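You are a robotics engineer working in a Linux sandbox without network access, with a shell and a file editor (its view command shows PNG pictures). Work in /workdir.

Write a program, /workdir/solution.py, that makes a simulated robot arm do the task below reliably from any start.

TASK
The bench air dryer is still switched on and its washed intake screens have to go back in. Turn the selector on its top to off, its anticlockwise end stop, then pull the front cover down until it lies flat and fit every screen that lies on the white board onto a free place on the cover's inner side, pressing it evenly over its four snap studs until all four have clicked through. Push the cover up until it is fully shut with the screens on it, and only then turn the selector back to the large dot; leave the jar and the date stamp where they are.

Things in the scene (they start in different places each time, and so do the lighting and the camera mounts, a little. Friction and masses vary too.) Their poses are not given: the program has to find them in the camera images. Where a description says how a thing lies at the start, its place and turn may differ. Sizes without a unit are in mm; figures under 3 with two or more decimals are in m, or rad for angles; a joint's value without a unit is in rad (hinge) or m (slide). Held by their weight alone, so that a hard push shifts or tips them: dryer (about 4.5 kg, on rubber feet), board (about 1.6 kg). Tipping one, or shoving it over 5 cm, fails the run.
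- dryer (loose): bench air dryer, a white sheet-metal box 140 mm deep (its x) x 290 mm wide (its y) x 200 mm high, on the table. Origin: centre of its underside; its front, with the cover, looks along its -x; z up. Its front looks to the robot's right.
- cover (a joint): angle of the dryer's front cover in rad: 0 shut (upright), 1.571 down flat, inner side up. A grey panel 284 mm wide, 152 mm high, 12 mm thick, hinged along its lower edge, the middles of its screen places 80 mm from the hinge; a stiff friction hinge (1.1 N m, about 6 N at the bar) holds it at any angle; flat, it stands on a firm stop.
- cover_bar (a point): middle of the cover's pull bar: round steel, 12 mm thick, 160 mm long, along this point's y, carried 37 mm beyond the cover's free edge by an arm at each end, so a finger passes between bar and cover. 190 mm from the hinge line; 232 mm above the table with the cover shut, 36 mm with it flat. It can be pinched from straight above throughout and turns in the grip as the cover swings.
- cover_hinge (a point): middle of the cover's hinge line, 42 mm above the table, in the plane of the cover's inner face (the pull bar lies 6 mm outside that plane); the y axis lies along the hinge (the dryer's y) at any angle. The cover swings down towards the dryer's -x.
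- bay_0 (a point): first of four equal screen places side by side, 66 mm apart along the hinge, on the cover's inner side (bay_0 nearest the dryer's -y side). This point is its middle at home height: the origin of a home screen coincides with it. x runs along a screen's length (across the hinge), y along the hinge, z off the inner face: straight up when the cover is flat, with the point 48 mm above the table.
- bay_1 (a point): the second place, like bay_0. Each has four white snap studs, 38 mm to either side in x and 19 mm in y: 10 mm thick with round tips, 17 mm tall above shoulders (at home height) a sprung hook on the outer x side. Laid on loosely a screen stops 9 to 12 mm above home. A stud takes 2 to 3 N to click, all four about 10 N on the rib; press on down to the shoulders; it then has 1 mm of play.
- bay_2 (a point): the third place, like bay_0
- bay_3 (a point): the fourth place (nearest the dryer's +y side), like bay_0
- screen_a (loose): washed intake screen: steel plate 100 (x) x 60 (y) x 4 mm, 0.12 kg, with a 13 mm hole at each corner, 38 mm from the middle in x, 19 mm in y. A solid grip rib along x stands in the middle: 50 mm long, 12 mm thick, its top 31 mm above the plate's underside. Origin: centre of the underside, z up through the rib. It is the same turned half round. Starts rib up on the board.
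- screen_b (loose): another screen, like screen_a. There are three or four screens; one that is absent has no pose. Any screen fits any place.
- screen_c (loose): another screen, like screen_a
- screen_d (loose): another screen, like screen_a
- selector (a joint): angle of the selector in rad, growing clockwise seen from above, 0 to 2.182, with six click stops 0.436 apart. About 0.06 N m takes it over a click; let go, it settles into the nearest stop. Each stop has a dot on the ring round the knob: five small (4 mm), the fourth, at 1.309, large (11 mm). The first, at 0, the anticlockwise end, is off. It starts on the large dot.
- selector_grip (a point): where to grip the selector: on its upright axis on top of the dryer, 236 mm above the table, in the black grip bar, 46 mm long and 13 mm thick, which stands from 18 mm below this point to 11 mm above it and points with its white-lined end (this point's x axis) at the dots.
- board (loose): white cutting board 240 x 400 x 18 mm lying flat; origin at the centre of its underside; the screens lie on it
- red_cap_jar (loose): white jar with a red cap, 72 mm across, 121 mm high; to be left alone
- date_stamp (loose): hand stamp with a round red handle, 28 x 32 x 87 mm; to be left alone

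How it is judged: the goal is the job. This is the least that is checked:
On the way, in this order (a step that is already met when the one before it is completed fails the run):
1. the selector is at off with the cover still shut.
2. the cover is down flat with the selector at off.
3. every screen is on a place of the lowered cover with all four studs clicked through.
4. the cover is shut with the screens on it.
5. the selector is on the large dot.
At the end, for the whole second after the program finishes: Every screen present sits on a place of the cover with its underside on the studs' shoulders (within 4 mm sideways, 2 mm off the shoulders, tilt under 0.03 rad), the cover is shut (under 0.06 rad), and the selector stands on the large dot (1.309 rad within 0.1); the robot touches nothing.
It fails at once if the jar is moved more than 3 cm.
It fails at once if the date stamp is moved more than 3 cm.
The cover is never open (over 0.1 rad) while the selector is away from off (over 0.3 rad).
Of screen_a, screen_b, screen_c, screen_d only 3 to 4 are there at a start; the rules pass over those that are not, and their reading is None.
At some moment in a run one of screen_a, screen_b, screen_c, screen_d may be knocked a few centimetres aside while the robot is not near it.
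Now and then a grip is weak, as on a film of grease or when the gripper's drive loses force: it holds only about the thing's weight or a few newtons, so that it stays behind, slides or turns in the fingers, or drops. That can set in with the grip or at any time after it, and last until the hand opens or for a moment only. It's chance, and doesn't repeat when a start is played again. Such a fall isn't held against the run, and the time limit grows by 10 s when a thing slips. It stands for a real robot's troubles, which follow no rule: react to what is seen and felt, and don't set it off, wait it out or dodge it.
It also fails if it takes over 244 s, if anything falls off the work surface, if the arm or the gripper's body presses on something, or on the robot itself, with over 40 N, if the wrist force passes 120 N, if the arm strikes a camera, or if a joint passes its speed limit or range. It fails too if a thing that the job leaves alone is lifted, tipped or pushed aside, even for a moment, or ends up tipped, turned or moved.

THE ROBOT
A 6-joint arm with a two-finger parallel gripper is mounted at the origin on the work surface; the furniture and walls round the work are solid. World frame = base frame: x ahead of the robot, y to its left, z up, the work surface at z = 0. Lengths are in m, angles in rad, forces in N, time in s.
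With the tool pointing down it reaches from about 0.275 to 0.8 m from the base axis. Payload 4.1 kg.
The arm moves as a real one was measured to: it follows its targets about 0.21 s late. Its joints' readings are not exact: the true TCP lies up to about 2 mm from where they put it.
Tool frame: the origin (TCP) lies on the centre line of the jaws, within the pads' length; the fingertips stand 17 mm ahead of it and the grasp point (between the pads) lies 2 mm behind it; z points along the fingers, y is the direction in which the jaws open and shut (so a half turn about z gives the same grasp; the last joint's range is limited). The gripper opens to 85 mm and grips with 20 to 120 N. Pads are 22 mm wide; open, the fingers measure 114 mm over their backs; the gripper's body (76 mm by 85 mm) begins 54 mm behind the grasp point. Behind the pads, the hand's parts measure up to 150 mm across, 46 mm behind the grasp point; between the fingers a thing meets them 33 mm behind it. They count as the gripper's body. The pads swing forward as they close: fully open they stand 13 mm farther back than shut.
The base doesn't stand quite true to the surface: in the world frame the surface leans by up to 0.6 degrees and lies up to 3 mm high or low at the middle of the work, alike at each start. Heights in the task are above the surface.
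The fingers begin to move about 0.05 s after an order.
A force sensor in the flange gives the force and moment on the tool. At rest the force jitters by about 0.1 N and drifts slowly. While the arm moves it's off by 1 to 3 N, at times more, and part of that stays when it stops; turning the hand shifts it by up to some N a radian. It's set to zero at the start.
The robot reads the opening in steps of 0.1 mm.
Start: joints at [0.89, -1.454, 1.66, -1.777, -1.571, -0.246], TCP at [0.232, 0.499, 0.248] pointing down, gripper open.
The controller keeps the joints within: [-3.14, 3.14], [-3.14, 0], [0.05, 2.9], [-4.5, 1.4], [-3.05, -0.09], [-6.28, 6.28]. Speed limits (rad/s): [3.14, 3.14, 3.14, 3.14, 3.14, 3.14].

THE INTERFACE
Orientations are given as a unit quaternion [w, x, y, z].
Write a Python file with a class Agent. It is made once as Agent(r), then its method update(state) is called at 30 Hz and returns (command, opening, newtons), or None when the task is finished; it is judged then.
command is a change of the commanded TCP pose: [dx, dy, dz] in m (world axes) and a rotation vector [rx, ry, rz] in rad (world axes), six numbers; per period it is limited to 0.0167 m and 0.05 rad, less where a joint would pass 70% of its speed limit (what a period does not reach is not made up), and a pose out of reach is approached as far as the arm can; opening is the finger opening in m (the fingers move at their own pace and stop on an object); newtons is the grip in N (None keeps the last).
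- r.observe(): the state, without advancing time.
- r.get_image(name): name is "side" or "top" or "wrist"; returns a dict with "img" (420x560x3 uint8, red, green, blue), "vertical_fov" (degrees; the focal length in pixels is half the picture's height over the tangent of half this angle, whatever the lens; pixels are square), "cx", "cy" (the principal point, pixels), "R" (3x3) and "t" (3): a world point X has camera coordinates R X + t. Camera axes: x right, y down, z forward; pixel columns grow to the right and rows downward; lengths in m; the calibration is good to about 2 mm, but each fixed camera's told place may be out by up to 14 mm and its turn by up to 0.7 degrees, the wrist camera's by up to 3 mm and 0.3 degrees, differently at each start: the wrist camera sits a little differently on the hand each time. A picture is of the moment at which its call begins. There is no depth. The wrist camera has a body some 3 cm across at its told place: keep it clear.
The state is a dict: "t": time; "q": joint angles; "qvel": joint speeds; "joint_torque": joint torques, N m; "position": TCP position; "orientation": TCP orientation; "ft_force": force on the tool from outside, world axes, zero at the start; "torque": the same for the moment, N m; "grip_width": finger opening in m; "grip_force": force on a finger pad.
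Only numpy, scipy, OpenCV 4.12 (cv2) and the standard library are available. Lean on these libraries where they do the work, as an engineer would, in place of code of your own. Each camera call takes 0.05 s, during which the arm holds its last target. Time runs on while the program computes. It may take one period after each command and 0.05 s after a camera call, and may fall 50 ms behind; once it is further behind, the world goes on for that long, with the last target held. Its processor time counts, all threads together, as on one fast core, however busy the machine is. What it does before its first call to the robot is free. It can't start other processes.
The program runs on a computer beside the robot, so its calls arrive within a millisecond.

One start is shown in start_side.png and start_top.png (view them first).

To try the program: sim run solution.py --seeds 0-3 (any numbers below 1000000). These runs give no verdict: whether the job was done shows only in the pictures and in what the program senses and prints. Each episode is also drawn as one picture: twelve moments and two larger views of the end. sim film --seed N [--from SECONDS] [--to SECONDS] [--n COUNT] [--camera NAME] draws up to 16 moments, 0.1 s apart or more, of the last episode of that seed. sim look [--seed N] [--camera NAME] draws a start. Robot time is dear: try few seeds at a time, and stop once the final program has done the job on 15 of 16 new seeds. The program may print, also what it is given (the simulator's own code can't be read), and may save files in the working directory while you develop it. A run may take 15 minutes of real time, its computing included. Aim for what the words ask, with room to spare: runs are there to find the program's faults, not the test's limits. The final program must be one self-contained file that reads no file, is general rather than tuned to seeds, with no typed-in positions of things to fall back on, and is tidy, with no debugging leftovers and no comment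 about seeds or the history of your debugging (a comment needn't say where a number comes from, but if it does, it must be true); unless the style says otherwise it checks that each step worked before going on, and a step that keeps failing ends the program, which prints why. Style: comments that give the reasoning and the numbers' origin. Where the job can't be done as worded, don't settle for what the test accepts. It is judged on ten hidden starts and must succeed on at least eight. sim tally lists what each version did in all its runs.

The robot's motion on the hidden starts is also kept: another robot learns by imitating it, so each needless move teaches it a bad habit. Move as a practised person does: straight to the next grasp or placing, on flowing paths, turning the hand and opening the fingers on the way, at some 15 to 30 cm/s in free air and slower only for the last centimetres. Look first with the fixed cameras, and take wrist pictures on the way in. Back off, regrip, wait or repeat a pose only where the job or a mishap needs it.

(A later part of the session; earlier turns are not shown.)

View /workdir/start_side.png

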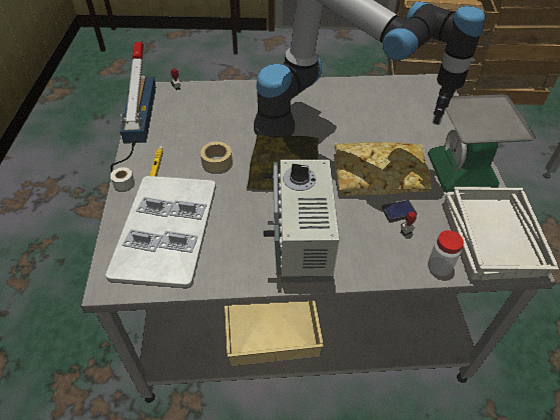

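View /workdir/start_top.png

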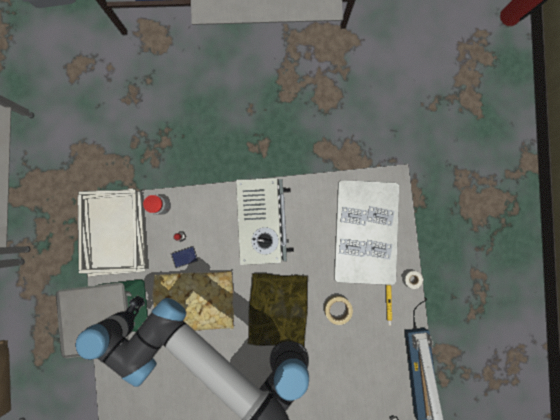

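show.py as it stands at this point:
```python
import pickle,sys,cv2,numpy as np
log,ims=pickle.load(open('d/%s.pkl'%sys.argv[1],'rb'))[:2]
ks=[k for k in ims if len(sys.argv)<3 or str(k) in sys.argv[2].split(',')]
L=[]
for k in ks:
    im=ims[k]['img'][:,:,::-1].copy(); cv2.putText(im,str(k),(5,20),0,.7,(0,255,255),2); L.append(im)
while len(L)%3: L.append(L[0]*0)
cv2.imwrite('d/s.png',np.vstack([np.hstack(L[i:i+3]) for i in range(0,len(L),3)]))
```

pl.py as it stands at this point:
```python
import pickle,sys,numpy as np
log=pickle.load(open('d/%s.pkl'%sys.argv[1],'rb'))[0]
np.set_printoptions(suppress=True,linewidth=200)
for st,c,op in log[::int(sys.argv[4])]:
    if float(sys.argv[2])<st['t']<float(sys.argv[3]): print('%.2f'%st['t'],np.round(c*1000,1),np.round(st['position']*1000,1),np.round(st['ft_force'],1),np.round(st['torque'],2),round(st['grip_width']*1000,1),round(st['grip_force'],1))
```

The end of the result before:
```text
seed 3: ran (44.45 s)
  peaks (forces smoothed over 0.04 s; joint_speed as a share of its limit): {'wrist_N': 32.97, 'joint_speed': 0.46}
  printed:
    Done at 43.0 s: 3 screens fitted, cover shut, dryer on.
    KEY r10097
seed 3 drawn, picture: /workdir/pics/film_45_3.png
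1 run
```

```bash
cd /workdir; cat d/r10097.txt; python3 show.py r10097
```

View /workdir/pics/film_45_3.png

View /workdir/d/s.png

```text
0.00 fit start [231.7, 497.8, 249.5] d=[-0.9, 0.5, -1.2, -0.0, -0.0, 0.0] agree 0.69
0.00 == start  at [231.6, 498.8, 248.3, 0.0, 0.0, 1136.0] F [0.0, 0.0, 0.0] w 85.4 cover 0.000
0.33 search start [(0.89, [544.0, 184.0, 0.0])]
0.33 fit start [543.3, 185.9, -0.0] d=[2.0, 0.4, -0.0, -0.0, 0.0, -25.6] agree 0.98
0.42 search start [(0.92, [555.3, 199.9, 0.0])]
0.58 search start [(0.96, [511.7, -240.6, 0.0])]
0.58 == start/survey  at [232.6, 497.4, 249.5, -0.2, 0.2, 1124.0] F [-0.9, 0.6, -0.4] w 65.8 cover 0.000
0.88 search survey [(0.82, [455.7, -300.6, 18.0]), (0.81, [593.7, -282.6, 18.0]), (0.72, [579.7, -180.6, 18.0]), (0.33, [323.7, -46.6, 18.0]), (0.25, [597.7, -76.6, 18.0]), (0.24, [479.7, -356.6, 18.0])]
0.88 == start  at [249.6, 474.7, 270.4, -0.2, 0.2, 935.5] F [0.2, 0.9, -0.8] w 44.9 cover 0.000
2.95 search start [(0.75, [541.3, 197.9, 0.0])]
2.95 fit see_dryer [542.5, 197.4, -2.7] d=[-0.7, -1.2, -2.7, 0.9, -0.0, 6.4] agree 0.96
2.95 == turn_selector  at [450.1, 198.7, 325.0, -0.0, 0.0, -1341.0] F [-2.3, -4.0, -1.1] w 44.9 cover 0.000
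3.43 fit see_dryer [542.1, 197.5, -2.8] d=[0.2, 0.6, -0.1, 0.5, -0.0, -2.7] agree 0.95
3.43 == turn_selector/reach  at [474.9, 170.2, 300.3, -0.0, -0.1, -1621.6] F [-3.2, -3.7, 0.4] w 44.9 cover 0.000
4.22 == turn_selector/grip  at [476.6, 171.4, 239.4, -0.0, 0.2, -1653.7] F [0.0, 0.0, 0.0] w 44.9 cover 0.000
4.62 == turn_selector/survey  at [476.6, 171.4, 237.5, -0.0, -0.3, -1653.8] F [-1.4, -0.5, 3.3] w 12.5 cover 0.000
4.97 search survey [(0.82, [443.1, -303.1, 15.3]), (0.81, [581.1, -285.1, 15.3]), (0.73, [567.1, -183.1, 15.3]), (0.31, [309.1, -49.1, 15.3]), (0.25, [565.1, -117.1, 15.3]), (0.25, [589.1, -357.1, 15.3])]
4.97 == turn_selector  at [476.6, 171.4, 237.4, 0.0, -0.3, -1588.4] F [-0.9, 0.1, 2.0] w 12.5 cover 0.000
6.33 == turn_selector/release  at [476.1, 171.1, 237.5, -0.5, 0.6, -339.9] F [-1.5, -1.8, 0.0] w 12.5 cover 0.000
6.43 == turn_selector  at [476.2, 171.2, 237.6, -0.1, 0.2, -331.0] F [-0.1, -0.2, 0.3] w 18.4 cover 0.000
6.70 fit see_dryer [541.8, 197.2, -1.5] d=[-0.2, 0.4, 1.2, 0.8, -0.0, 1.3] agree 0.94
6.70 == turn_selector/see_selector  at [476.1, 171.3, 246.1, -0.1, 1.0, -325.3] F [-0.5, 0.5, -1.2] w 33.9 cover 0.000
6.78 search see_selector [(0.84, [478.4, 170.1, -1.5])]
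6.78 == open_cover/move_cover  at [476.4, 171.3, 256.0, -0.0, 0.3, -325.0] F [0.4, -0.0, -0.4] w 33.9 cover 0.000
7.55 fit see_dryer [541.2, 196.6, -1.7] d=[-0.5, 0.9, -0.2, 0.6, 0.3, -0.5] agree 0.95
7.55 == open_cover/move_cover/reach  at [539.2, 129.2, 281.3, -0.1, -0.3, 54.0] F [0.4, -0.7, -0.6] w 33.9 cover 0.000
8.30 == open_cover/move_cover/grip  at [551.9, 119.4, 239.6, -0.0, 0.2, 135.8] F [-0.1, 0.1, 0.4] w 33.9 cover 0.000
8.63 == open_cover/move_cover/swing  at [551.9, 119.5, 237.6, 0.2, -0.3, 136.1] F [-1.7, 1.5, 3.2] w 10.6 cover -0.001
11.83 == open_cover/move_cover/release  at [575.0, -63.7, 29.1, -3.2, -2.4, 134.9] F [-1.2, -11.3, 10.8] w 10.6 cover 1.634
11.97 == open_cover/move_cover  at [574.5, -63.0, 27.5, -1.1, -0.8, 135.2] F [0.2, 0.2, -0.3] w 21.3 cover 1.634
12.27 == open_cover/move_cover/see_cover  at [574.8, -63.6, 41.6, -2.6, -1.1, 134.9] F [-0.2, 0.3, -0.9] w 33.9 cover 1.634
12.35 fit see_cover [548.3, 125.7, 40.6] d=[0.7, 2.7, 0.3, 0.1, 15.1, -4.3] agree 0.52
12.35 == fit_screens/pick  at [575.1, -63.7, 55.8, -2.9, -1.6, 134.9] F [0.4, 0.3, 0.1] w 33.9 cover 1.571
14.02 == fit_screens/pick/locate  at [580.6, -258.8, 146.1, -0.5, -0.4, -1275.1] F [-0.7, 0.5, 0.8] w 33.9 cover 1.571
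14.10 search locate [(0.79, [585.6, -286.6, 15.3])]
14.10 fit locate [585.2, -286.7, 16.6] d=[0.0, 0.4, 1.3, 0.0, -0.1, -1.4] agree 0.75
14.10 == fit_screens/pick/reach  at [580.8, -266.1, 145.2, -0.6, -0.5, -1327.2] F [-0.8, 0.3, 0.2] w 33.9 cover 1.571
15.17 == fit_screens/pick/grip  at [585.1, -286.6, 45.9, 0.2, 0.3, -1467.2] F [0.3, 0.5, 0.4] w 33.9 cover 1.571
15.50 == fit_screens/fit_screen  at [585.4, -286.8, 44.1, -0.5, -0.6, -1467.4] F [-0.2, 1.0, 4.7] w 10.9 cover 1.571
17.37 fit see_held [533.6, 19.5, 93.2] d=[0.6, 0.1, 1.5, 0.0, -2.2, -0.2] agree 0.80
17.37 fit see_places [548.4, 127.6, 40.0] d=[2.6, 2.3, -0.3, -0.3, -3.6, -3.6] agree 0.64
17.45 == fit_screens/fit_screen/press  at [531.6, 29.4, 114.9, 0.1, 0.1, -1435.7] F [0.3, 0.3, -2.4] w 10.9 cover 1.571
19.15 == fit_screens/fit_screen/release  at [526.6, 44.2, 71.7, -0.4, -1.8, -1438.3] F [-3.3, -0.4, 17.1] w 10.9 cover 1.571
19.28 == fit_screens/pick  at [526.3, 44.2, 70.9, -0.2, -0.8, -1438.3] F [-0.2, -0.8, 1.4] w 21.8 cover 1.571
21.08 == fit_screens/pick/locate  at [451.6, -270.7, 144.3, -0.5, -0.5, -1463.9] F [-1.0, -1.0, 1.9] w 33.9 cover 1.571
21.17 search locate [(0.77, [446.1, -303.1, 15.3])]
21.17 fit locate [447.1, -303.8, 16.9] d=[-0.8, -0.8, 1.6, 0.0, -0.2, -18.3] agree 0.74
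21.17 == fit_screens/pick/reach  at [449.2, -279.4, 139.8, -0.3, -0.3, -1464.6] F [0.6, -1.0, 1.4] w 33.9 cover 1.571
22.20 == fit_screens/pick/grip  at [447.0, -303.7, 45.9, 0.2, 0.2, -1414.8] F [-0.1, 0.4, 0.2] w 33.9 cover 1.571
22.53 == fit_screens/fit_screen  at [447.2, -303.9, 44.3, -0.6, -0.4, -1414.6] F [-0.2, 1.5, 6.4] w 10.9 cover 1.571
24.43 fit see_held [460.7, 14.2, 93.0] d=[0.4, 0.1, 1.5, 0.0, 2.0, 0.1] agree 0.76
24.43 fit see_places [548.8, 129.0, 39.4] d=[1.3, -0.6, -0.3, -0.1, -2.4, 0.2] agree 0.63
24.52 == fit_screens/fit_screen/press  at [460.6, 23.6, 114.7, 0.1, 0.3, -1437.2] F [0.2, 0.6, -0.7] w 10.9 cover 1.571
26.08 == fit_screens/fit_screen/release  at [461.7, 36.5, 71.5, -0.5, -1.6, -1438.3] F [-3.7, 0.1, 17.4] w 11.0 cover 1.571
26.22 == fit_screens/pick  at [461.4, 36.6, 70.7, -0.2, -0.6, -1438.3] F [0.1, -0.0, 1.2] w 21.8 cover 1.571
27.62 == fit_screens/pick/locate  at [553.4, -153.4, 143.7, -0.5, -0.8, -1523.0] F [1.8, -1.3, 1.6] w 33.9 cover 1.571
27.70 search locate [(0.91, [568.6, -184.6, 15.3])]
27.70 fit locate [569.5, -185.0, 16.2] d=[-0.4, -0.8, 1.0, -0.0, -0.2, -5.6] agree 0.81
27.70 == fit_screens/pick/reach  at [557.1, -161.5, 139.3, -0.3, -0.5, -1526.5] F [0.5, -2.0, 1.7] w 33.9 cover 1.571
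28.73 == fit_screens/pick/grip  at [569.4, -184.9, 45.3, 0.1, 0.3, -1472.0] F [0.3, -0.2, 0.3] w 33.9 cover 1.571
29.07 == fit_screens/fit_screen  at [569.6, -185.0, 43.7, -0.4, -0.6, -1471.6] F [-0.4, 0.4, 5.7] w 10.9 cover 1.571
30.60 fit see_held [590.7, 30.9, 93.2] d=[0.9, 0.1, 1.1, 0.0, 0.4, 0.1] agree 0.79
30.60 fit see_places [548.6, 126.9, 40.0] d=[-2.0, 0.5, 0.8, 0.8, -0.3, -2.6] agree 0.47
30.68 == fit_screens/fit_screen/press  at [591.2, 41.4, 115.1, 0.1, 0.2, -1439.6] F [0.5, 0.6, -1.1] w 10.9 cover 1.571
32.42 == fit_screens/fit_screen/release  at [592.1, 52.3, 71.6, -0.5, -2.4, -1440.9] F [-3.5, -1.0, 18.0] w 10.9 cover 1.571
32.55 == fit_screens/survey  at [591.7, 52.4, 70.5, -0.2, -1.0, -1440.9] F [-0.6, -0.3, 0.3] w 21.8 cover 1.571
32.90 search survey [(0.38, [499.1, -91.1, 15.3]), (0.34, [555.1, -83.1, 15.3]), (0.33, [619.1, -73.1, 15.3]), (0.33, [675.1, -59.1, 15.3]), (0.32, [301.1, -45.1, 15.3]), (0.31, [397.1, -53.1, 15.3])]
32.90 == shut_cover/move_cover  at [591.9, 52.3, 84.1, -0.3, -1.2, -1440.9] F [0.1, -0.7, -0.5] w 33.9 cover 1.571
34.43 == shut_cover/move_cover/reach  at [574.7, -53.4, 87.2, -0.2, -0.3, 16.4] F [-1.1, -0.8, 1.4] w 33.9 cover 1.571
35.17 == shut_cover/move_cover/grip  at [573.2, -61.4, 40.1, 0.1, 0.3, 129.7] F [0.0, -0.3, -0.3] w 33.9 cover 1.571
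35.50 == shut_cover/move_cover/swing  at [573.2, -61.5, 38.2, 0.0, -0.1, 130.0] F [-1.9, 0.5, 3.3] w 10.7 cover 1.570
38.20 == shut_cover/move_cover/release  at [551.4, 123.9, 239.6, -2.5, -3.7, 129.2] F [6.6, -13.0, 7.4] w 10.6 cover -0.014
38.33 == shut_cover/move_cover  at [550.9, 125.4, 239.3, -0.9, -1.8, 129.3] F [0.3, 0.1, -0.6] w 21.5 cover -0.014
38.63 fit see_dryer [540.8, 198.8, -1.5] d=[2.2, 0.2, 0.2, 0.4, 0.5, -2.8] agree 0.99
38.63 == shut_cover/move_cover/see_cover  at [551.3, 124.1, 251.9, -2.3, -2.5, 129.2] F [0.2, -1.0, -0.5] w 33.9 cover -0.014
38.72 fit see_cover [551.2, 126.9, 40.7] d=[-0.2, -0.7, -0.8, -0.2, 11.2, 1.1] agree 0.57
38.72 == turn_selector  at [551.5, 124.0, 263.2, -2.4, -3.4, 129.2] F [0.6, 0.3, 0.1] w 33.9 cover 0.000
39.48 fit see_dryer [541.1, 199.6, -1.8] d=[0.6, -0.4, -0.3, 1.1, 0.2, 1.0] agree 0.96
39.48 == turn_selector/reach  at [488.5, 164.8, 283.5, -0.4, -1.0, -263.3] F [-0.5, 0.7, -0.3] w 33.9 cover 0.000
40.23 == turn_selector/grip  at [475.7, 173.6, 240.4, -0.1, 0.2, -345.6] F [0.0, 0.7, 0.0] w 33.9 cover 0.000
40.57 == turn_selector  at [475.7, 173.7, 238.6, -0.1, -0.4, -345.8] F [-1.7, -0.3, 4.9] w 12.5 cover 0.000
42.20 == turn_selector/release  at [476.0, 173.8, 238.7, 0.1, -0.5, -1637.4] F [2.6, 1.3, -0.1] w 12.5 cover 0.000
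42.30 == turn_selector  at [475.9, 173.8, 238.6, 0.0, -0.0, -1647.6] F [0.2, 0.4, 0.2] w 18.4 cover 0.000
42.57 fit see_dryer [541.4, 199.7, -2.0] d=[-0.0, -0.1, -0.3, 0.7, -0.2, -2.8] agree 0.89
42.57 == turn_selector/see_selector  at [475.9, 173.8, 247.0, -0.1, 0.9, -1654.1] F [0.0, 0.5, -0.6] w 33.9 cover 0.000
42.65 search see_selector [(0.79, [476.3, 171.8, -2.0])]
42.65 ==   at [476.1, 173.9, 256.8, -0.0, 0.3, -1654.5] F [-0.3, 0.8, 1.2] w 33.9 cover 0.000
```

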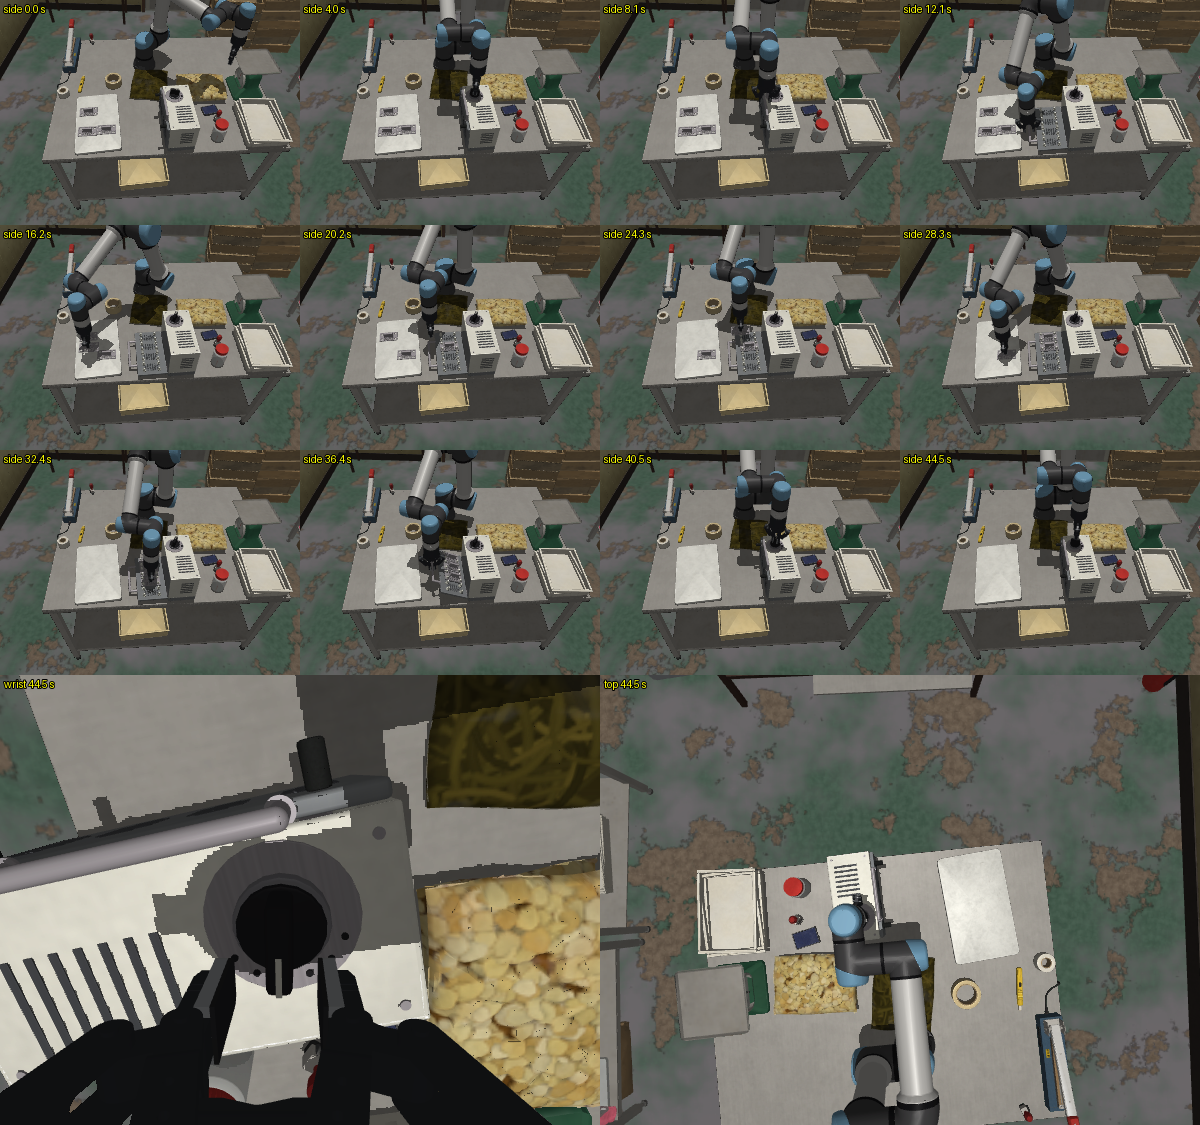

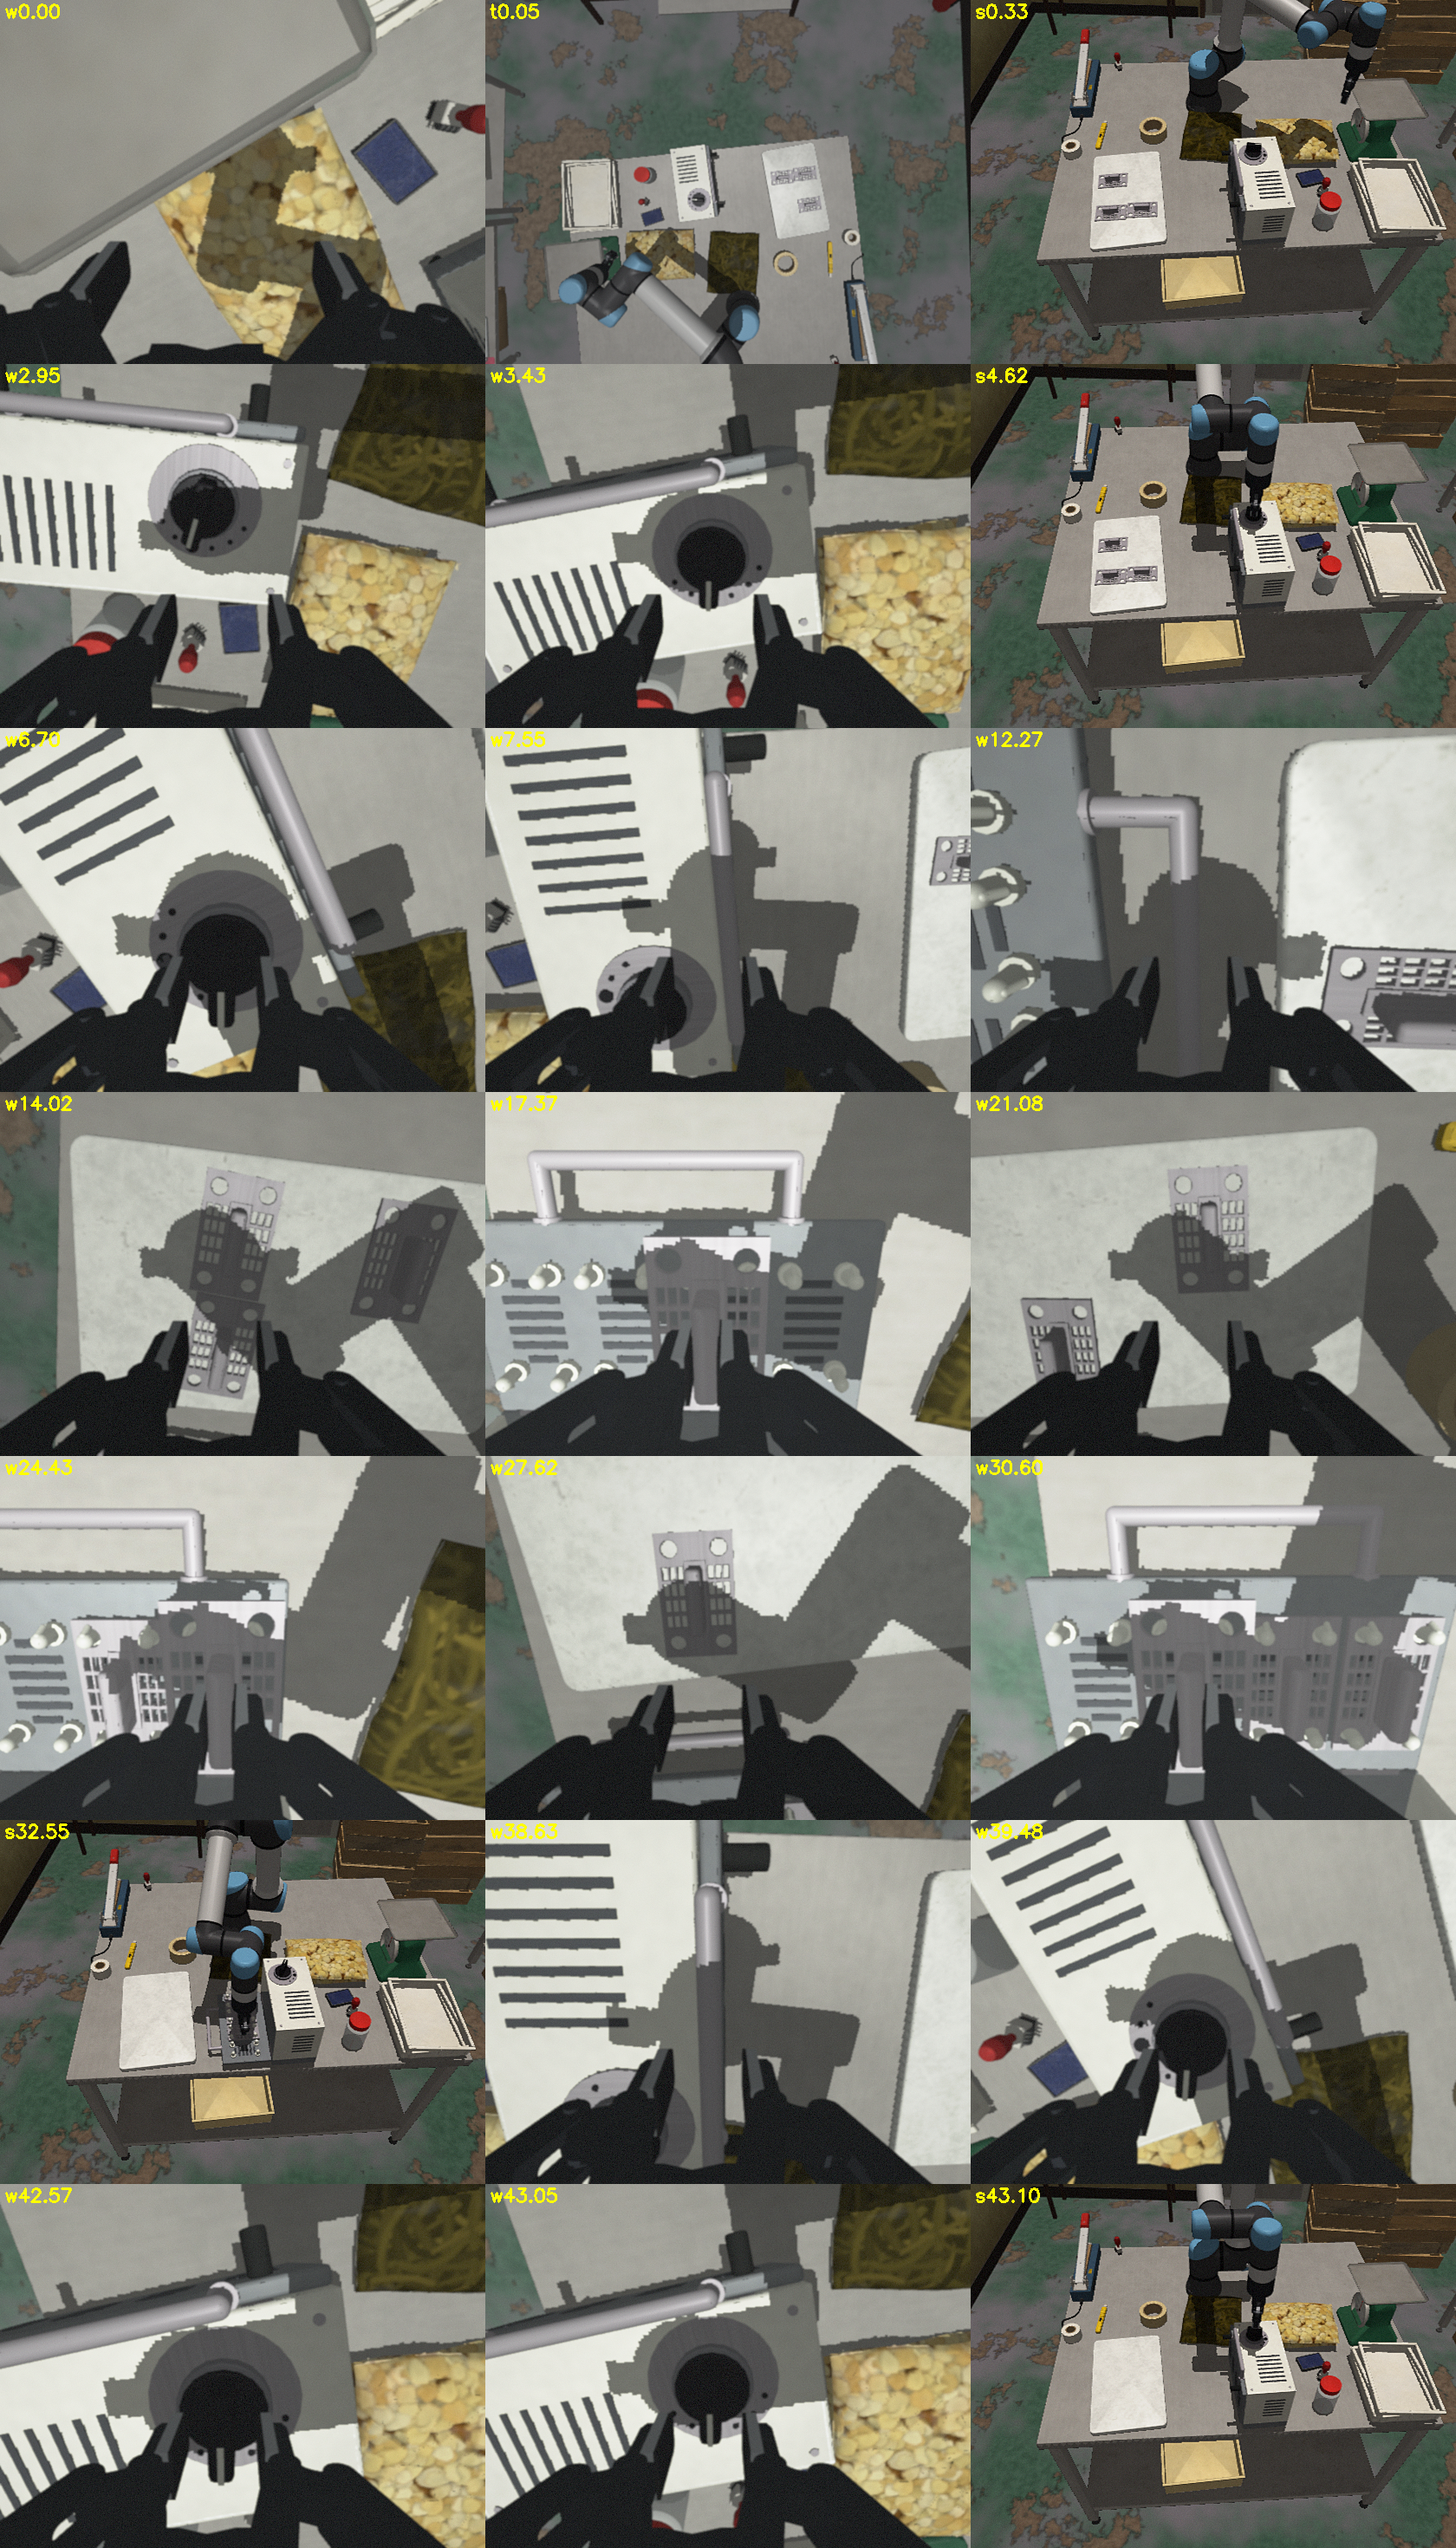

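```bash
cd /workdir; python3 pl.py r10097 8.4 12.1 3; echo; python3 pl.py r10097 17.4 19.4 1; echo; python3 pl.py r10097 35.3 38.5 3
```

```text
8.50 [551.9 119.4 237.3 136. ] [551.8 119.4 237.7] [-0.1 -0.2 -0.2] [-0.03 -0.   -0.01] 13.2 0.0
8.60 [551.8 119.4 237.3 136. ] [551.9 119.5 237.7] [-1.6  1.3  3.6] [ 0.33  0.45 -0.03] 10.6 31.3
8.70 [552.3 116.1 237.3 136. ] [551.9 119.5 237.7] [-1.8  1.3  3.7] [ 0.33  0.47 -0.03] 10.6 31.3
8.80 [553.4 107.8 236.7 136. ] [551.9 119.1 237.6] [-2.1  6.4  3.7] [ 1.56  0.53 -0.03] 10.6 31.3
8.90 [555.1  94.7 235.1 136. ] [552.3 116.1 237.5] [-2.7  6.4  4. ] [ 1.69  0.76 -0.04] 10.6 31.4
9.00 [557.4  77.7 231.5 136. ] [553.2 109.1 236.9] [-4.5  6.5  6.9] [ 1.95  1.5  -0.04] 10.6 31.6
9.10 [559.7  60.7 226.3 136. ] [554.7  97.8 235.3] [-6.3  6.6  7.5] [ 1.8   2.06 -0.07] 10.6 31.9
9.20 [561.8  44.2 219.4 136. ] [556.6  83.1 232.2] [-10.5   5.    8.6] [ 1.55  2.83 -0.03] 10.6 32.0
9.30 [563.7  28.4 211.  136. ] [558.7  67.3 227.5] [-10.9   4.1   8.4] [ 1.43  2.83 -0.07] 10.6 32.2
9.40 [565.6  13.5 201.1 136. ] [560.8  51.  221.2] [-10.1   2.8   4.3] [ 1.22  2.59 -0.04] 10.6 31.7
9.50 [567.3  -0.4 189.8 136. ] [562.9  35.2 213.3] [-8.   4.7  5. ] [ 1.72  2.32 -0.06] 10.6 32.0
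9.60 [568.9 -13.1 177.3 136. ] [564.8  20.1 204. ] [-9.8  2.4  6.7] [ 1.1   2.53 -0.01] 10.6 32.0
9.70 [570.3 -24.7 163.6 136. ] [566.6   5.9 193.3] [-8.6 -0.4  6.5] [0.44 2.25 0.01] 10.6 32.0
9.80 [571.6 -34.8 148.8 136. ] [568.3  -7.2 181.2] [-8.2  2.9  5.7] [ 1.06  2.1  -0.01] 10.6 31.9
9.90 [572.7 -43.6 133.1 136. ] [569.8 -19.2 168. ] [-7.3  2.3  6.7] [ 0.81  1.9  -0.03] 10.6 32.2
10.00 [573.5 -50.8 116.6 136. ] [571.2 -29.8 153.7] [-6.6  1.4  4.3] [ 0.7   1.8  -0.02] 10.6 32.0
10.10 [574.2 -56.4  99.5 136. ] [572.3 -39.2 138.4] [-5.9  2.5  4.8] [ 0.91  1.78 -0.02] 10.6 31.9
10.20 [574.7 -60.4  82.  136. ] [573.3 -46.9 122.3] [-7.   2.   5.2] [ 0.91  1.75 -0.02] 10.6 32.0
10.30 [574.8 -62.5  66.8 136. ] [574.  -53.2 105.6] [-6.8  1.3  5.5] [ 0.92  1.67 -0.04] 10.6 32.2
10.40 [574.9 -63.3  55.1 136. ] [574.5 -57.7  88.8] [-5.3  3.1  3.9] [ 0.97  1.4  -0.03] 10.6 32.4
10.50 [574.8 -63.4  47.1 136. ] [574.8 -60.5  73.7] [-5.   2.8  5.5] [ 1.09  1.11 -0.05] 10.6 32.6
10.60 [574.7 -63.3  42.9 136. ] [574.9 -62.   61.3] [-2.8  3.3  4.6] [ 1.11  0.78 -0.01] 10.6 32.3
10.70 [574.7 -63.2  41.4 136. ] [574.9 -62.5  52.3] [-1.4  3.8  3.9] [ 1.39  0.53 -0.03] 10.6 32.0
10.80 [574.7 -63.1  39.9 136. ] [574.9 -62.7  46.8] [-1.2  4.8  4.7] [ 1.55  0.33 -0.01] 10.6 32.0
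10.90 [574.6 -62.9  38.4 136. ] [574.8 -62.6  43.4] [-1.1  4.4  4.6] [ 1.59  0.31 -0.03] 10.6 31.9
11.00 [574.6 -62.8  37.  136. ] [574.9 -62.6  41.3] [-2.3  3.8  9. ] [ 1.31  0.82 -0.03] 10.6 32.2
11.10 [574.6 -62.6  35.5 136. ] [574.9 -62.7  39.7] [-1.6  1.7  6.6] [ 0.62  0.64 -0.03] 10.6 31.8
11.20 [574.5 -62.5  34.  136. ] [574.9 -62.9  38.2] [-2.4 -0.2  9.6] [ 0.09  0.73 -0.03] 10.6 32.3
11.30 [574.5 -62.4  32.5 136. ] [574.9 -63.1  36.7] [-2.7 -3.   9.4] [-0.43  0.74 -0.03] 10.6 32.4
11.40 [574.4 -62.4  31.  136. ] [575.  -63.2  35.3] [-2.1 -4.5  9.6] [-1.    0.64 -0.04] 10.6 32.5
11.50 [574.4 -62.3  29.5 136. ] [575.  -63.3  33.9] [-2.4 -6.2 10.1] [-1.46  0.62 -0.03] 10.6 32.6
11.60 [574.3 -62.3  28.  136. ] [575.  -63.5  32.5] [-2.  -8.1 11.2] [-1.86  0.56 -0.04] 10.6 32.7
11.70 [574.2 -62.2  26.5 136. ] [575.  -63.6  31. ] [-1.6 -9.8 10.9] [-2.32  0.44 -0.03] 10.6 32.7
11.80 [574.2 -62.2  25.  136. ] [575.  -63.7  29.6] [ -1.5 -10.8  10.8] [-2.63  0.37 -0.03] 10.6 32.7
11.90 [575.  -63.7  29.1 134.9] [575.  -63.8  28.2] [  0.8 -11.    6.6] [-2.65 -0.16 -0.02] 12.0 4.4
12.00 [575.  -63.7  32.8 134.9] [574.5 -63.   27.6] [0.7 0.4 0.1] [-0.02  0.01 -0.02] 26.4 0.0

17.45 [  529.     41.7   107.1 -1435.1] [531.6  29.4 114.9] [ 0.3  0.3 -2.4] [ 0.07  0.04 -0.01] 10.9 50.9
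17.48 [  528.4    42.4   104.3 -1435.7] [531.   32.1 113.6] [ 0.2  0.3 -2. ] [ 0.05  0.04 -0.01] 10.9 50.9
17.52 [  527.7    43.    100.4 -1436.5] [530.6  34.3 112.4] [ 0.1  0.7 -2.2] [ 0.03  0.04 -0.01] 10.9 50.9
17.55 [  527.     43.7    96.9 -1437.2] [530.2  36.  111.4] [-0.2 -0.  -1.2] [-0.    0.03 -0.01] 10.9 50.9
17.58 [  526.5    44.1    94.5 -1437.8] [529.9  37.5 110.1] [ 0.1  0.2 -0.8] [ 0.    0.01 -0.01] 10.9 50.9
17.62 [  526.3    44.3    93.3 -1438. ] [529.6  38.7 108.5] [ 0.1  0.4 -0.3] [-0.02  0.01 -0.01] 10.9 50.9
17.65 [  526.2    44.4    92.7 -1438.1] [529.2  39.8 106.6] [ 0.6 -0.3 -1. ] [-0.03  0.02 -0.01] 10.9 50.9
17.68 [  526.1    44.5    92.5 -1438.2] [528.7  40.7 104.4] [ 0.8  0.2 -0.3] [-0.01  0.02 -0.01] 10.9 50.9
17.72 [  526.1    44.5    92.2 -1438.3] [528.2  41.6 102.2] [ 0.5  0.4 -0.6] [-0.03  0.03 -0.01] 10.9 50.9
17.75 [  526.1    44.5    92.2 -1438.3] [527.7  42.2 100.1] [ 0.6 -0.2 -1.3] [-0.02  0.03 -0.01] 10.9 50.9
17.78 [  526.1    44.5    92.2 -1438.3] [527.3  42.8  98.4] [ 0.3  0.6 -1.7] [-0.02  0.03 -0.01] 10.9 50.9
17.82 [  526.1    44.5    92.2 -1438.3] [527.   43.2  96.9] [ 0.1  0.6 -1.2] [-0.04  0.02 -0.01] 10.9 50.9
17.85 [  526.1    44.5    92.2 -1438.3] [526.7  43.5  95.8] [-0.3  1.1 -1.1] [-0.02  0.02 -0.02] 10.9 50.9
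17.88 [  526.1    44.5    91.2 -1438.3] [526.6  43.8  94.9] [ 0.  -0.4 -0.3] [-0.04  0.02 -0.  ] 10.9 50.9
17.92 [  526.1    44.5    90.2 -1438.3] [526.4  44.   94.1] [ 0.2 -0.2  0.1] [-0.03  0.03 -0.  ] 10.9 50.9
17.95 [  526.1    44.5    89.2 -1438.3] [526.3  44.1  93.6] [-0.2 -0.3  0.3] [-0.04  0.04 -0.  ] 10.9 50.9
17.98 [  526.1    44.5    88.2 -1438.3] [526.2  44.2  93.1] [ 0.1 -0.7  0.4] [-0.04  0.03 -0.01] 10.9 50.9
18.02 [  526.1    44.5    87.2 -1438.3] [526.2  44.3  92.6] [-0.2 -1.1  0.7] [-0.05  0.02 -0.01] 10.9 50.9
18.05 [  526.1    44.5    86.2 -1438.3] [526.2  44.4  92. ] [-0.2 -0.9  0.3] [-0.04  0.02 -0.02] 10.9 50.9
18.08 [  526.1    44.5    85.2 -1438.3] [526.1  44.4  91.3] [ 0.1 -0.6  0.6] [-0.04  0.02 -0.  ] 10.9 50.9
18.12 [  526.1    44.5    84.2 -1438.3] [526.1  44.4  90.5] [-0.3 -0.9  0.7] [-0.05  0.03 -0.02] 10.9 50.9
18.15 [  526.1    44.5    83.2 -1438.3] [526.1  44.5  89.7] [ 0.5 -1.3  0.9] [-0.05  0.02 -0.02] 10.9 50.9
18.18 [  526.1    44.5    82.2 -1438.3] [526.1  44.5  88.8] [ 0.6 -1.4  0.4] [-0.04  0.02 -0.01] 10.9 50.9
18.22 [  526.1    44.5    81.2 -1438.3] [526.1  44.5  87.9] [ 0.8 -1.2  0.8] [-0.05  0.03 -0.01] 10.9 50.9
18.25 [  526.1    44.5    80.2 -1438.3] [526.   44.5  87. ] [ 0.6 -0.7  0.4] [-0.05  0.04 -0.01] 10.9 50.9
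18.28 [  526.1    44.5    79.2 -1438.3] [526.   44.5  86.1] [ 0.5 -0.6  0.6] [-0.07  0.03 -0.01] 10.9 50.9
18.32 [  526.1    44.5    78.2 -1438.3] [526.   44.5  85.1] [ 0.7 -0.9  1.3] [-0.26  0.    0.  ] 10.9 50.9
18.35 [  526.1    44.5    77.2 -1438.3] [526.1  44.4  84.2] [ 0.6 -1.8  1.9] [-0.58 -0.03 -0.01] 10.9 51.0
18.38 [  526.1    44.5    76.2 -1438.3] [526.1  44.3  83.3] [ 0.6 -3.7  2.6] [-0.91 -0.06 -0.  ] 10.9 51.1
18.42 [  526.1    44.5    75.2 -1438.3] [526.2  44.2  82.4] [-0.1 -4.2  3.5] [-1.15 -0.07 -0.01] 10.9 51.2
18.45 [  526.1    44.5    74.2 -1438.3] [526.3  44.1  81.4] [ 0.2 -3.8  5.7] [-1.14  0.01 -0.01] 10.9 51.5
18.48 [  526.1    44.5    73.9 -1438.3] [526.4  44.1  80.6] [-0.1 -3.8  8.6] [-1.12  0.1  -0.02] 10.9 52.0
18.52 [  526.1    44.4    73.7 -1438.3] [526.5  44.   79.8] [-0.2 -4.4 12. ] [-1.11  0.21 -0.03] 10.9 52.4
18.55 [  526.1    44.4    73.5 -1438.3] [526.6  44.   79. ] [-0.3 -3.3 12.8] [-1.01  0.26 -0.04] 10.9 52.7
18.58 [  526.1    44.4    73.2 -1438.3] [526.7  44.   78.1] [ 0.9 -3.4  7.8] [-1.18 -0.16 -0.01] 10.9 52.0
18.62 [  526.1    44.4    73.  -1438.3] [526.6  44.   77.1] [ 4.  -4.6  0.1] [-1.22 -0.95  0.04] 10.9 50.9
18.65 [  526.1    44.4    72.8 -1438.3] [526.4  43.9  76.2] [ 2.5 -5.1  1.1] [-1.36 -0.61  0.02] 10.9 51.0
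18.68 [  526.1    44.3    72.5 -1438.3] [526.4  43.9  75.6] [ 1.3 -5.1  2.5] [-1.43 -0.35  0.05] 10.9 51.2
18.72 [  526.1    44.3    72.3 -1438.3] [526.3  43.9  75. ] [ 0.7 -5.4  3. ] [-1.48 -0.24 -0.01] 10.9 51.3
18.75 [  526.1    44.2    72.1 -1438.3] [526.3  43.8  74.5] [ 2.5 -8.1 -4.6] [-2.58 -0.77  0.06] 10.9 50.2
18.78 [  526.1    44.2    71.8 -1438.3] [526.1  43.7  73.9] [ 0.3 -1.7 -4.3] [-0.31 -0.02 -0.03] 10.9 50.4
18.82 [  526.1    44.2    71.6 -1438.3] [525.9  44.1  73.3] [-0.  -0.5 -1.9] [-0.    0.09 -0.02] 10.9 50.6
18.85 [  526.1    44.2    71.4 -1438.3] [525.9  44.3  73. ] [ 0.  -0.4 -0.4] [ 0.    0.05 -0.01] 10.9 50.8
18.88 [  526.1    44.2    71.1 -1438.3] [526.   44.3  72.8] [ 0.5 -0.2  0.1] [-0.05  0.02 -0.  ] 10.9 50.9
18.92 [  526.1    44.2    70.9 -1438.3] [526.   44.3  72.6] [ 0.1 -0.5  0.8] [-0.04  0.02 -0.02] 10.9 50.9
18.95 [  526.1    44.2    70.7 -1438.3] [526.1  44.3  72.4] [-0.  -0.4  0.8] [-0.04  0.04 -0.01] 10.9 50.9
18.98 [  526.1    44.2    70.4 -1438.3] [526.1  44.3  72.1] [-0.9 -0.3  5.1] [-0.01  0.38 -0.02] 10.9 51.5
19.02 [  526.1    44.2    70.2 -1438.3] [526.2  44.3  72. ] [-1.4 -0.1  7.7] [ 0.03  0.59 -0.03] 10.9 51.9
19.05 [  526.1    44.2    70.  -1438.3] [526.3  44.2  71.9] [-2.  -0.3 10.1] [ 0.05  0.75 -0.02] 10.9 52.3
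19.08 [  526.1    44.2    69.7 -1438.3] [526.4  44.2  71.9] [-2.4 -0.6 12.8] [ 0.06  0.91 -0.01] 10.9 52.7
19.12 [  526.1    44.2    69.5 -1438.3] [526.5  44.2  71.8] [-3.  -0.2 15.1] [ 0.08  1.06 -0.02] 10.9 53.0
19.15 [  526.6    44.2    71.7 -1438.3] [526.6  44.2  71.7] [-3.3 -0.4 17.1] [ 0.09  1.2  -0.02] 10.9 53.4
19.18 [  526.6    44.2    71.7 -1438.3] [526.7  44.1  71.6] [-4.  -1.  19.5] [ 0.06  1.31 -0.02] 10.9 53.6
19.22 [  526.6    44.2    71.7 -1438.3] [526.7  44.1  71.5] [ 0.9 -0.4  4.6] [-0.03 -0.12 -0.02] 12.3 0.7
19.25 [  526.6    44.2    71.7 -1438.3] [526.4  44.2  71. ] [-0.2 -0.8  1.4] [-0.05  0.06 -0.01] 16.8 0.0
19.28 [  526.6    44.2    72.9 -1438.3] [526.3  44.2  70.9] [-0.2 -0.8  1.4] [-0.05  0.03 -0.02] 21.8 0.0
19.32 [  526.6    44.2    75.3 -1438.3] [526.3  44.2  70.9] [ 0.  -0.9  1.8] [-0.06  0.03 -0.02] 26.7 0.0
19.35 [  526.6    44.2    79.  -1438.3] [526.4  44.2  71.1] [-0.4 -0.8  1.6] [-0.05  0.02 -0.01] 31.8 0.0
19.38 [  526.6    44.2    83.9 -1438.3] [526.4  44.2  71.3] [-0.  -1.   1.2] [-0.05  0.02 -0.01] 33.8 0.0

35.40 [573.2 -61.5  38.  130. ] [573.2 -61.4  38.2] [-1.1  0.8  2.8] [0.21 0.3  0.02] 10.7 30.6
35.50 [573.2 -61.5  38.5 130. ] [573.2 -61.5  38.2] [-1.9  0.5  3.3] [0.19 0.43 0.01] 10.7 30.6
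35.60 [573.2 -61.6  43.5 130. ] [573.2 -61.4  38.2] [-1.3  0.5  2.2] [0.16 0.27 0.01] 10.7 30.5
35.70 [573.2 -61.3  53.5 130. ] [573.1 -61.4  39.2] [  5.5  -0.3 -10.7] [-0.06 -1.36  0.01] 10.7 29.3
35.80 [573.1 -60.   68.5 130. ] [572.9 -61.4  43.2] [  5.2  -1.5 -12.4] [-0.49 -1.26  0.02] 10.7 29.3
35.90 [572.8 -56.9  86.2 130. ] [572.9 -61.2  51.7] [  4.6  -2.3 -13.6] [-0.96 -1.18  0.03] 10.7 29.2
36.00 [572.2 -52.2 103.5 130. ] [572.9 -60.2  64.5] [  4.3  -4.2 -11.8] [-1.47 -0.87  0.03] 10.7 29.2
36.10 [571.4 -45.9 120.3 130. ] [572.7 -57.8  80. ] [  3.1  -5.5 -11.5] [-2.05 -0.67  0.03] 10.7 29.2
36.20 [570.4 -38.  136.5 130. ] [572.4 -54.   96.6] [ 2.2 -9.2 -9.3] [-2.8  -0.5   0.04] 10.7 29.3
36.30 [569.2 -28.7 151.8 130. ] [571.8 -48.6 113.3] [  2.9 -11.1  -7.4] [-3.24 -0.47  0.02] 10.7 29.3
36.40 [567.9 -18.1 166.2 130. ] [571.1 -41.6 129.7] [  2.4 -15.   -7.5] [-3.98 -0.56  0.03] 10.6 29.2
36.50 [566.3  -6.2 179.6 130. ] [570.2 -33.2 145.5] [  1.8 -17.4  -2.6] [-4.45 -0.57  0.02] 10.6 29.3
36.60 [564.6   6.9 191.7 130. ] [569.  -23.4 160.4] [  1.6 -18.3  -0.3] [-5.   -0.66  0.03] 10.6 29.3
36.70 [562.7  21.  202.6 130. ] [567.7 -12.  174.2] [  2.1 -16.5   0.3] [-4.81 -0.73  0.03] 10.6 29.2
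36.80 [560.8  36.1 212.1 130. ] [566.2   0.5 187. ] [  2.9 -17.8   4.4] [-5.15 -0.76  0.02] 10.6 29.3
36.90 [558.7  51.9 220.2 130. ] [564.6  14.  198.8] [  2.4 -21.3   9.6] [-5.77 -0.71  0.01] 10.6 29.5
37.00 [556.5  68.4 226.8 130. ] [562.9  28.4 209.3] [  1.4 -22.9  16. ] [-6.11 -0.51  0.  ] 10.6 29.9
37.10 [554.3  84.9 231.8 130. ] [561.1  43.8 218.4] [  2.5 -23.9  22. ] [-6.47 -0.36 -0.01] 10.6 30.1
37.20 [552.6  98.5 234.9 130. ] [559.2  60.1 225.9] [  3.1 -19.4  24.1] [-5.68 -0.63 -0.02] 10.6 30.5
37.30 [551.3 108.7 236.5 130. ] [557.1  76.3 231.2] [  7.4 -13.5  19.1] [-4.19 -1.82 -0.02] 10.6 30.8
37.40 [550.6 115.4 237.3 130. ] [555.3  90.5 234.7] [ 10.6 -11.4  15.6] [-3.35 -2.38  0.  ] 10.6 30.8
37.50 [550.5 118.1 237.7 130. ] [553.8 101.8 236.8] [12.  -8.2 10.8] [-2.6  -2.94  0.03] 10.6 30.5
37.60 [550.5 119.6 237.9 130. ] [552.8 109.6 238.1] [11.6 -7.9  9.2] [-2.29 -3.06  0.05] 10.6 30.2
37.70 [550.5 121.1 238.1 130. ] [552.2 114.3 238.7] [11.6 -7.5  7.8] [-2.15 -2.96  0.06] 10.6 29.9
37.80 [550.5 122.6 238.3 130. ] [551.9 117.2 239. ] [10.5 -6.6  8. ] [-2.09 -2.81  0.06] 10.6 29.8
37.90 [550.5 124.1 238.5 130. ] [551.7 119.3 239.1] [ 9.3 -6.4 10.4] [-2.11 -2.39  0.06] 10.6 30.2
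38.00 [550.4 125.6 238.6 130. ] [551.6 121.  239.3] [ 8.2 -6.9  6.5] [-2.17 -2.22  0.06] 10.6 29.7
38.10 [550.4 127.1 238.8 130. ] [551.5 122.6 239.5] [ 6.9 -6.8  6.8] [-2.09 -1.9   0.05] 10.6 29.7
38.20 [551.4 123.9 239.6 129.2] [551.4 123.9 239.6] [  6.6 -13.    7.4] [-3.59 -1.75  0.05] 10.6 29.8
38.30 [551.4 123.9 239.6 129.2] [551.2 125.1 239.6] [0.6 0.4 0.2] [ 0.07  0.02 -0.02] 16.5 0.0
38.40 [551.4 123.9 246.9 129.2] [550.9 125.1 239.2] [ 0.3 -0.3 -0.7] [-0.03 -0.01 -0.02] 31.3 0.0
```

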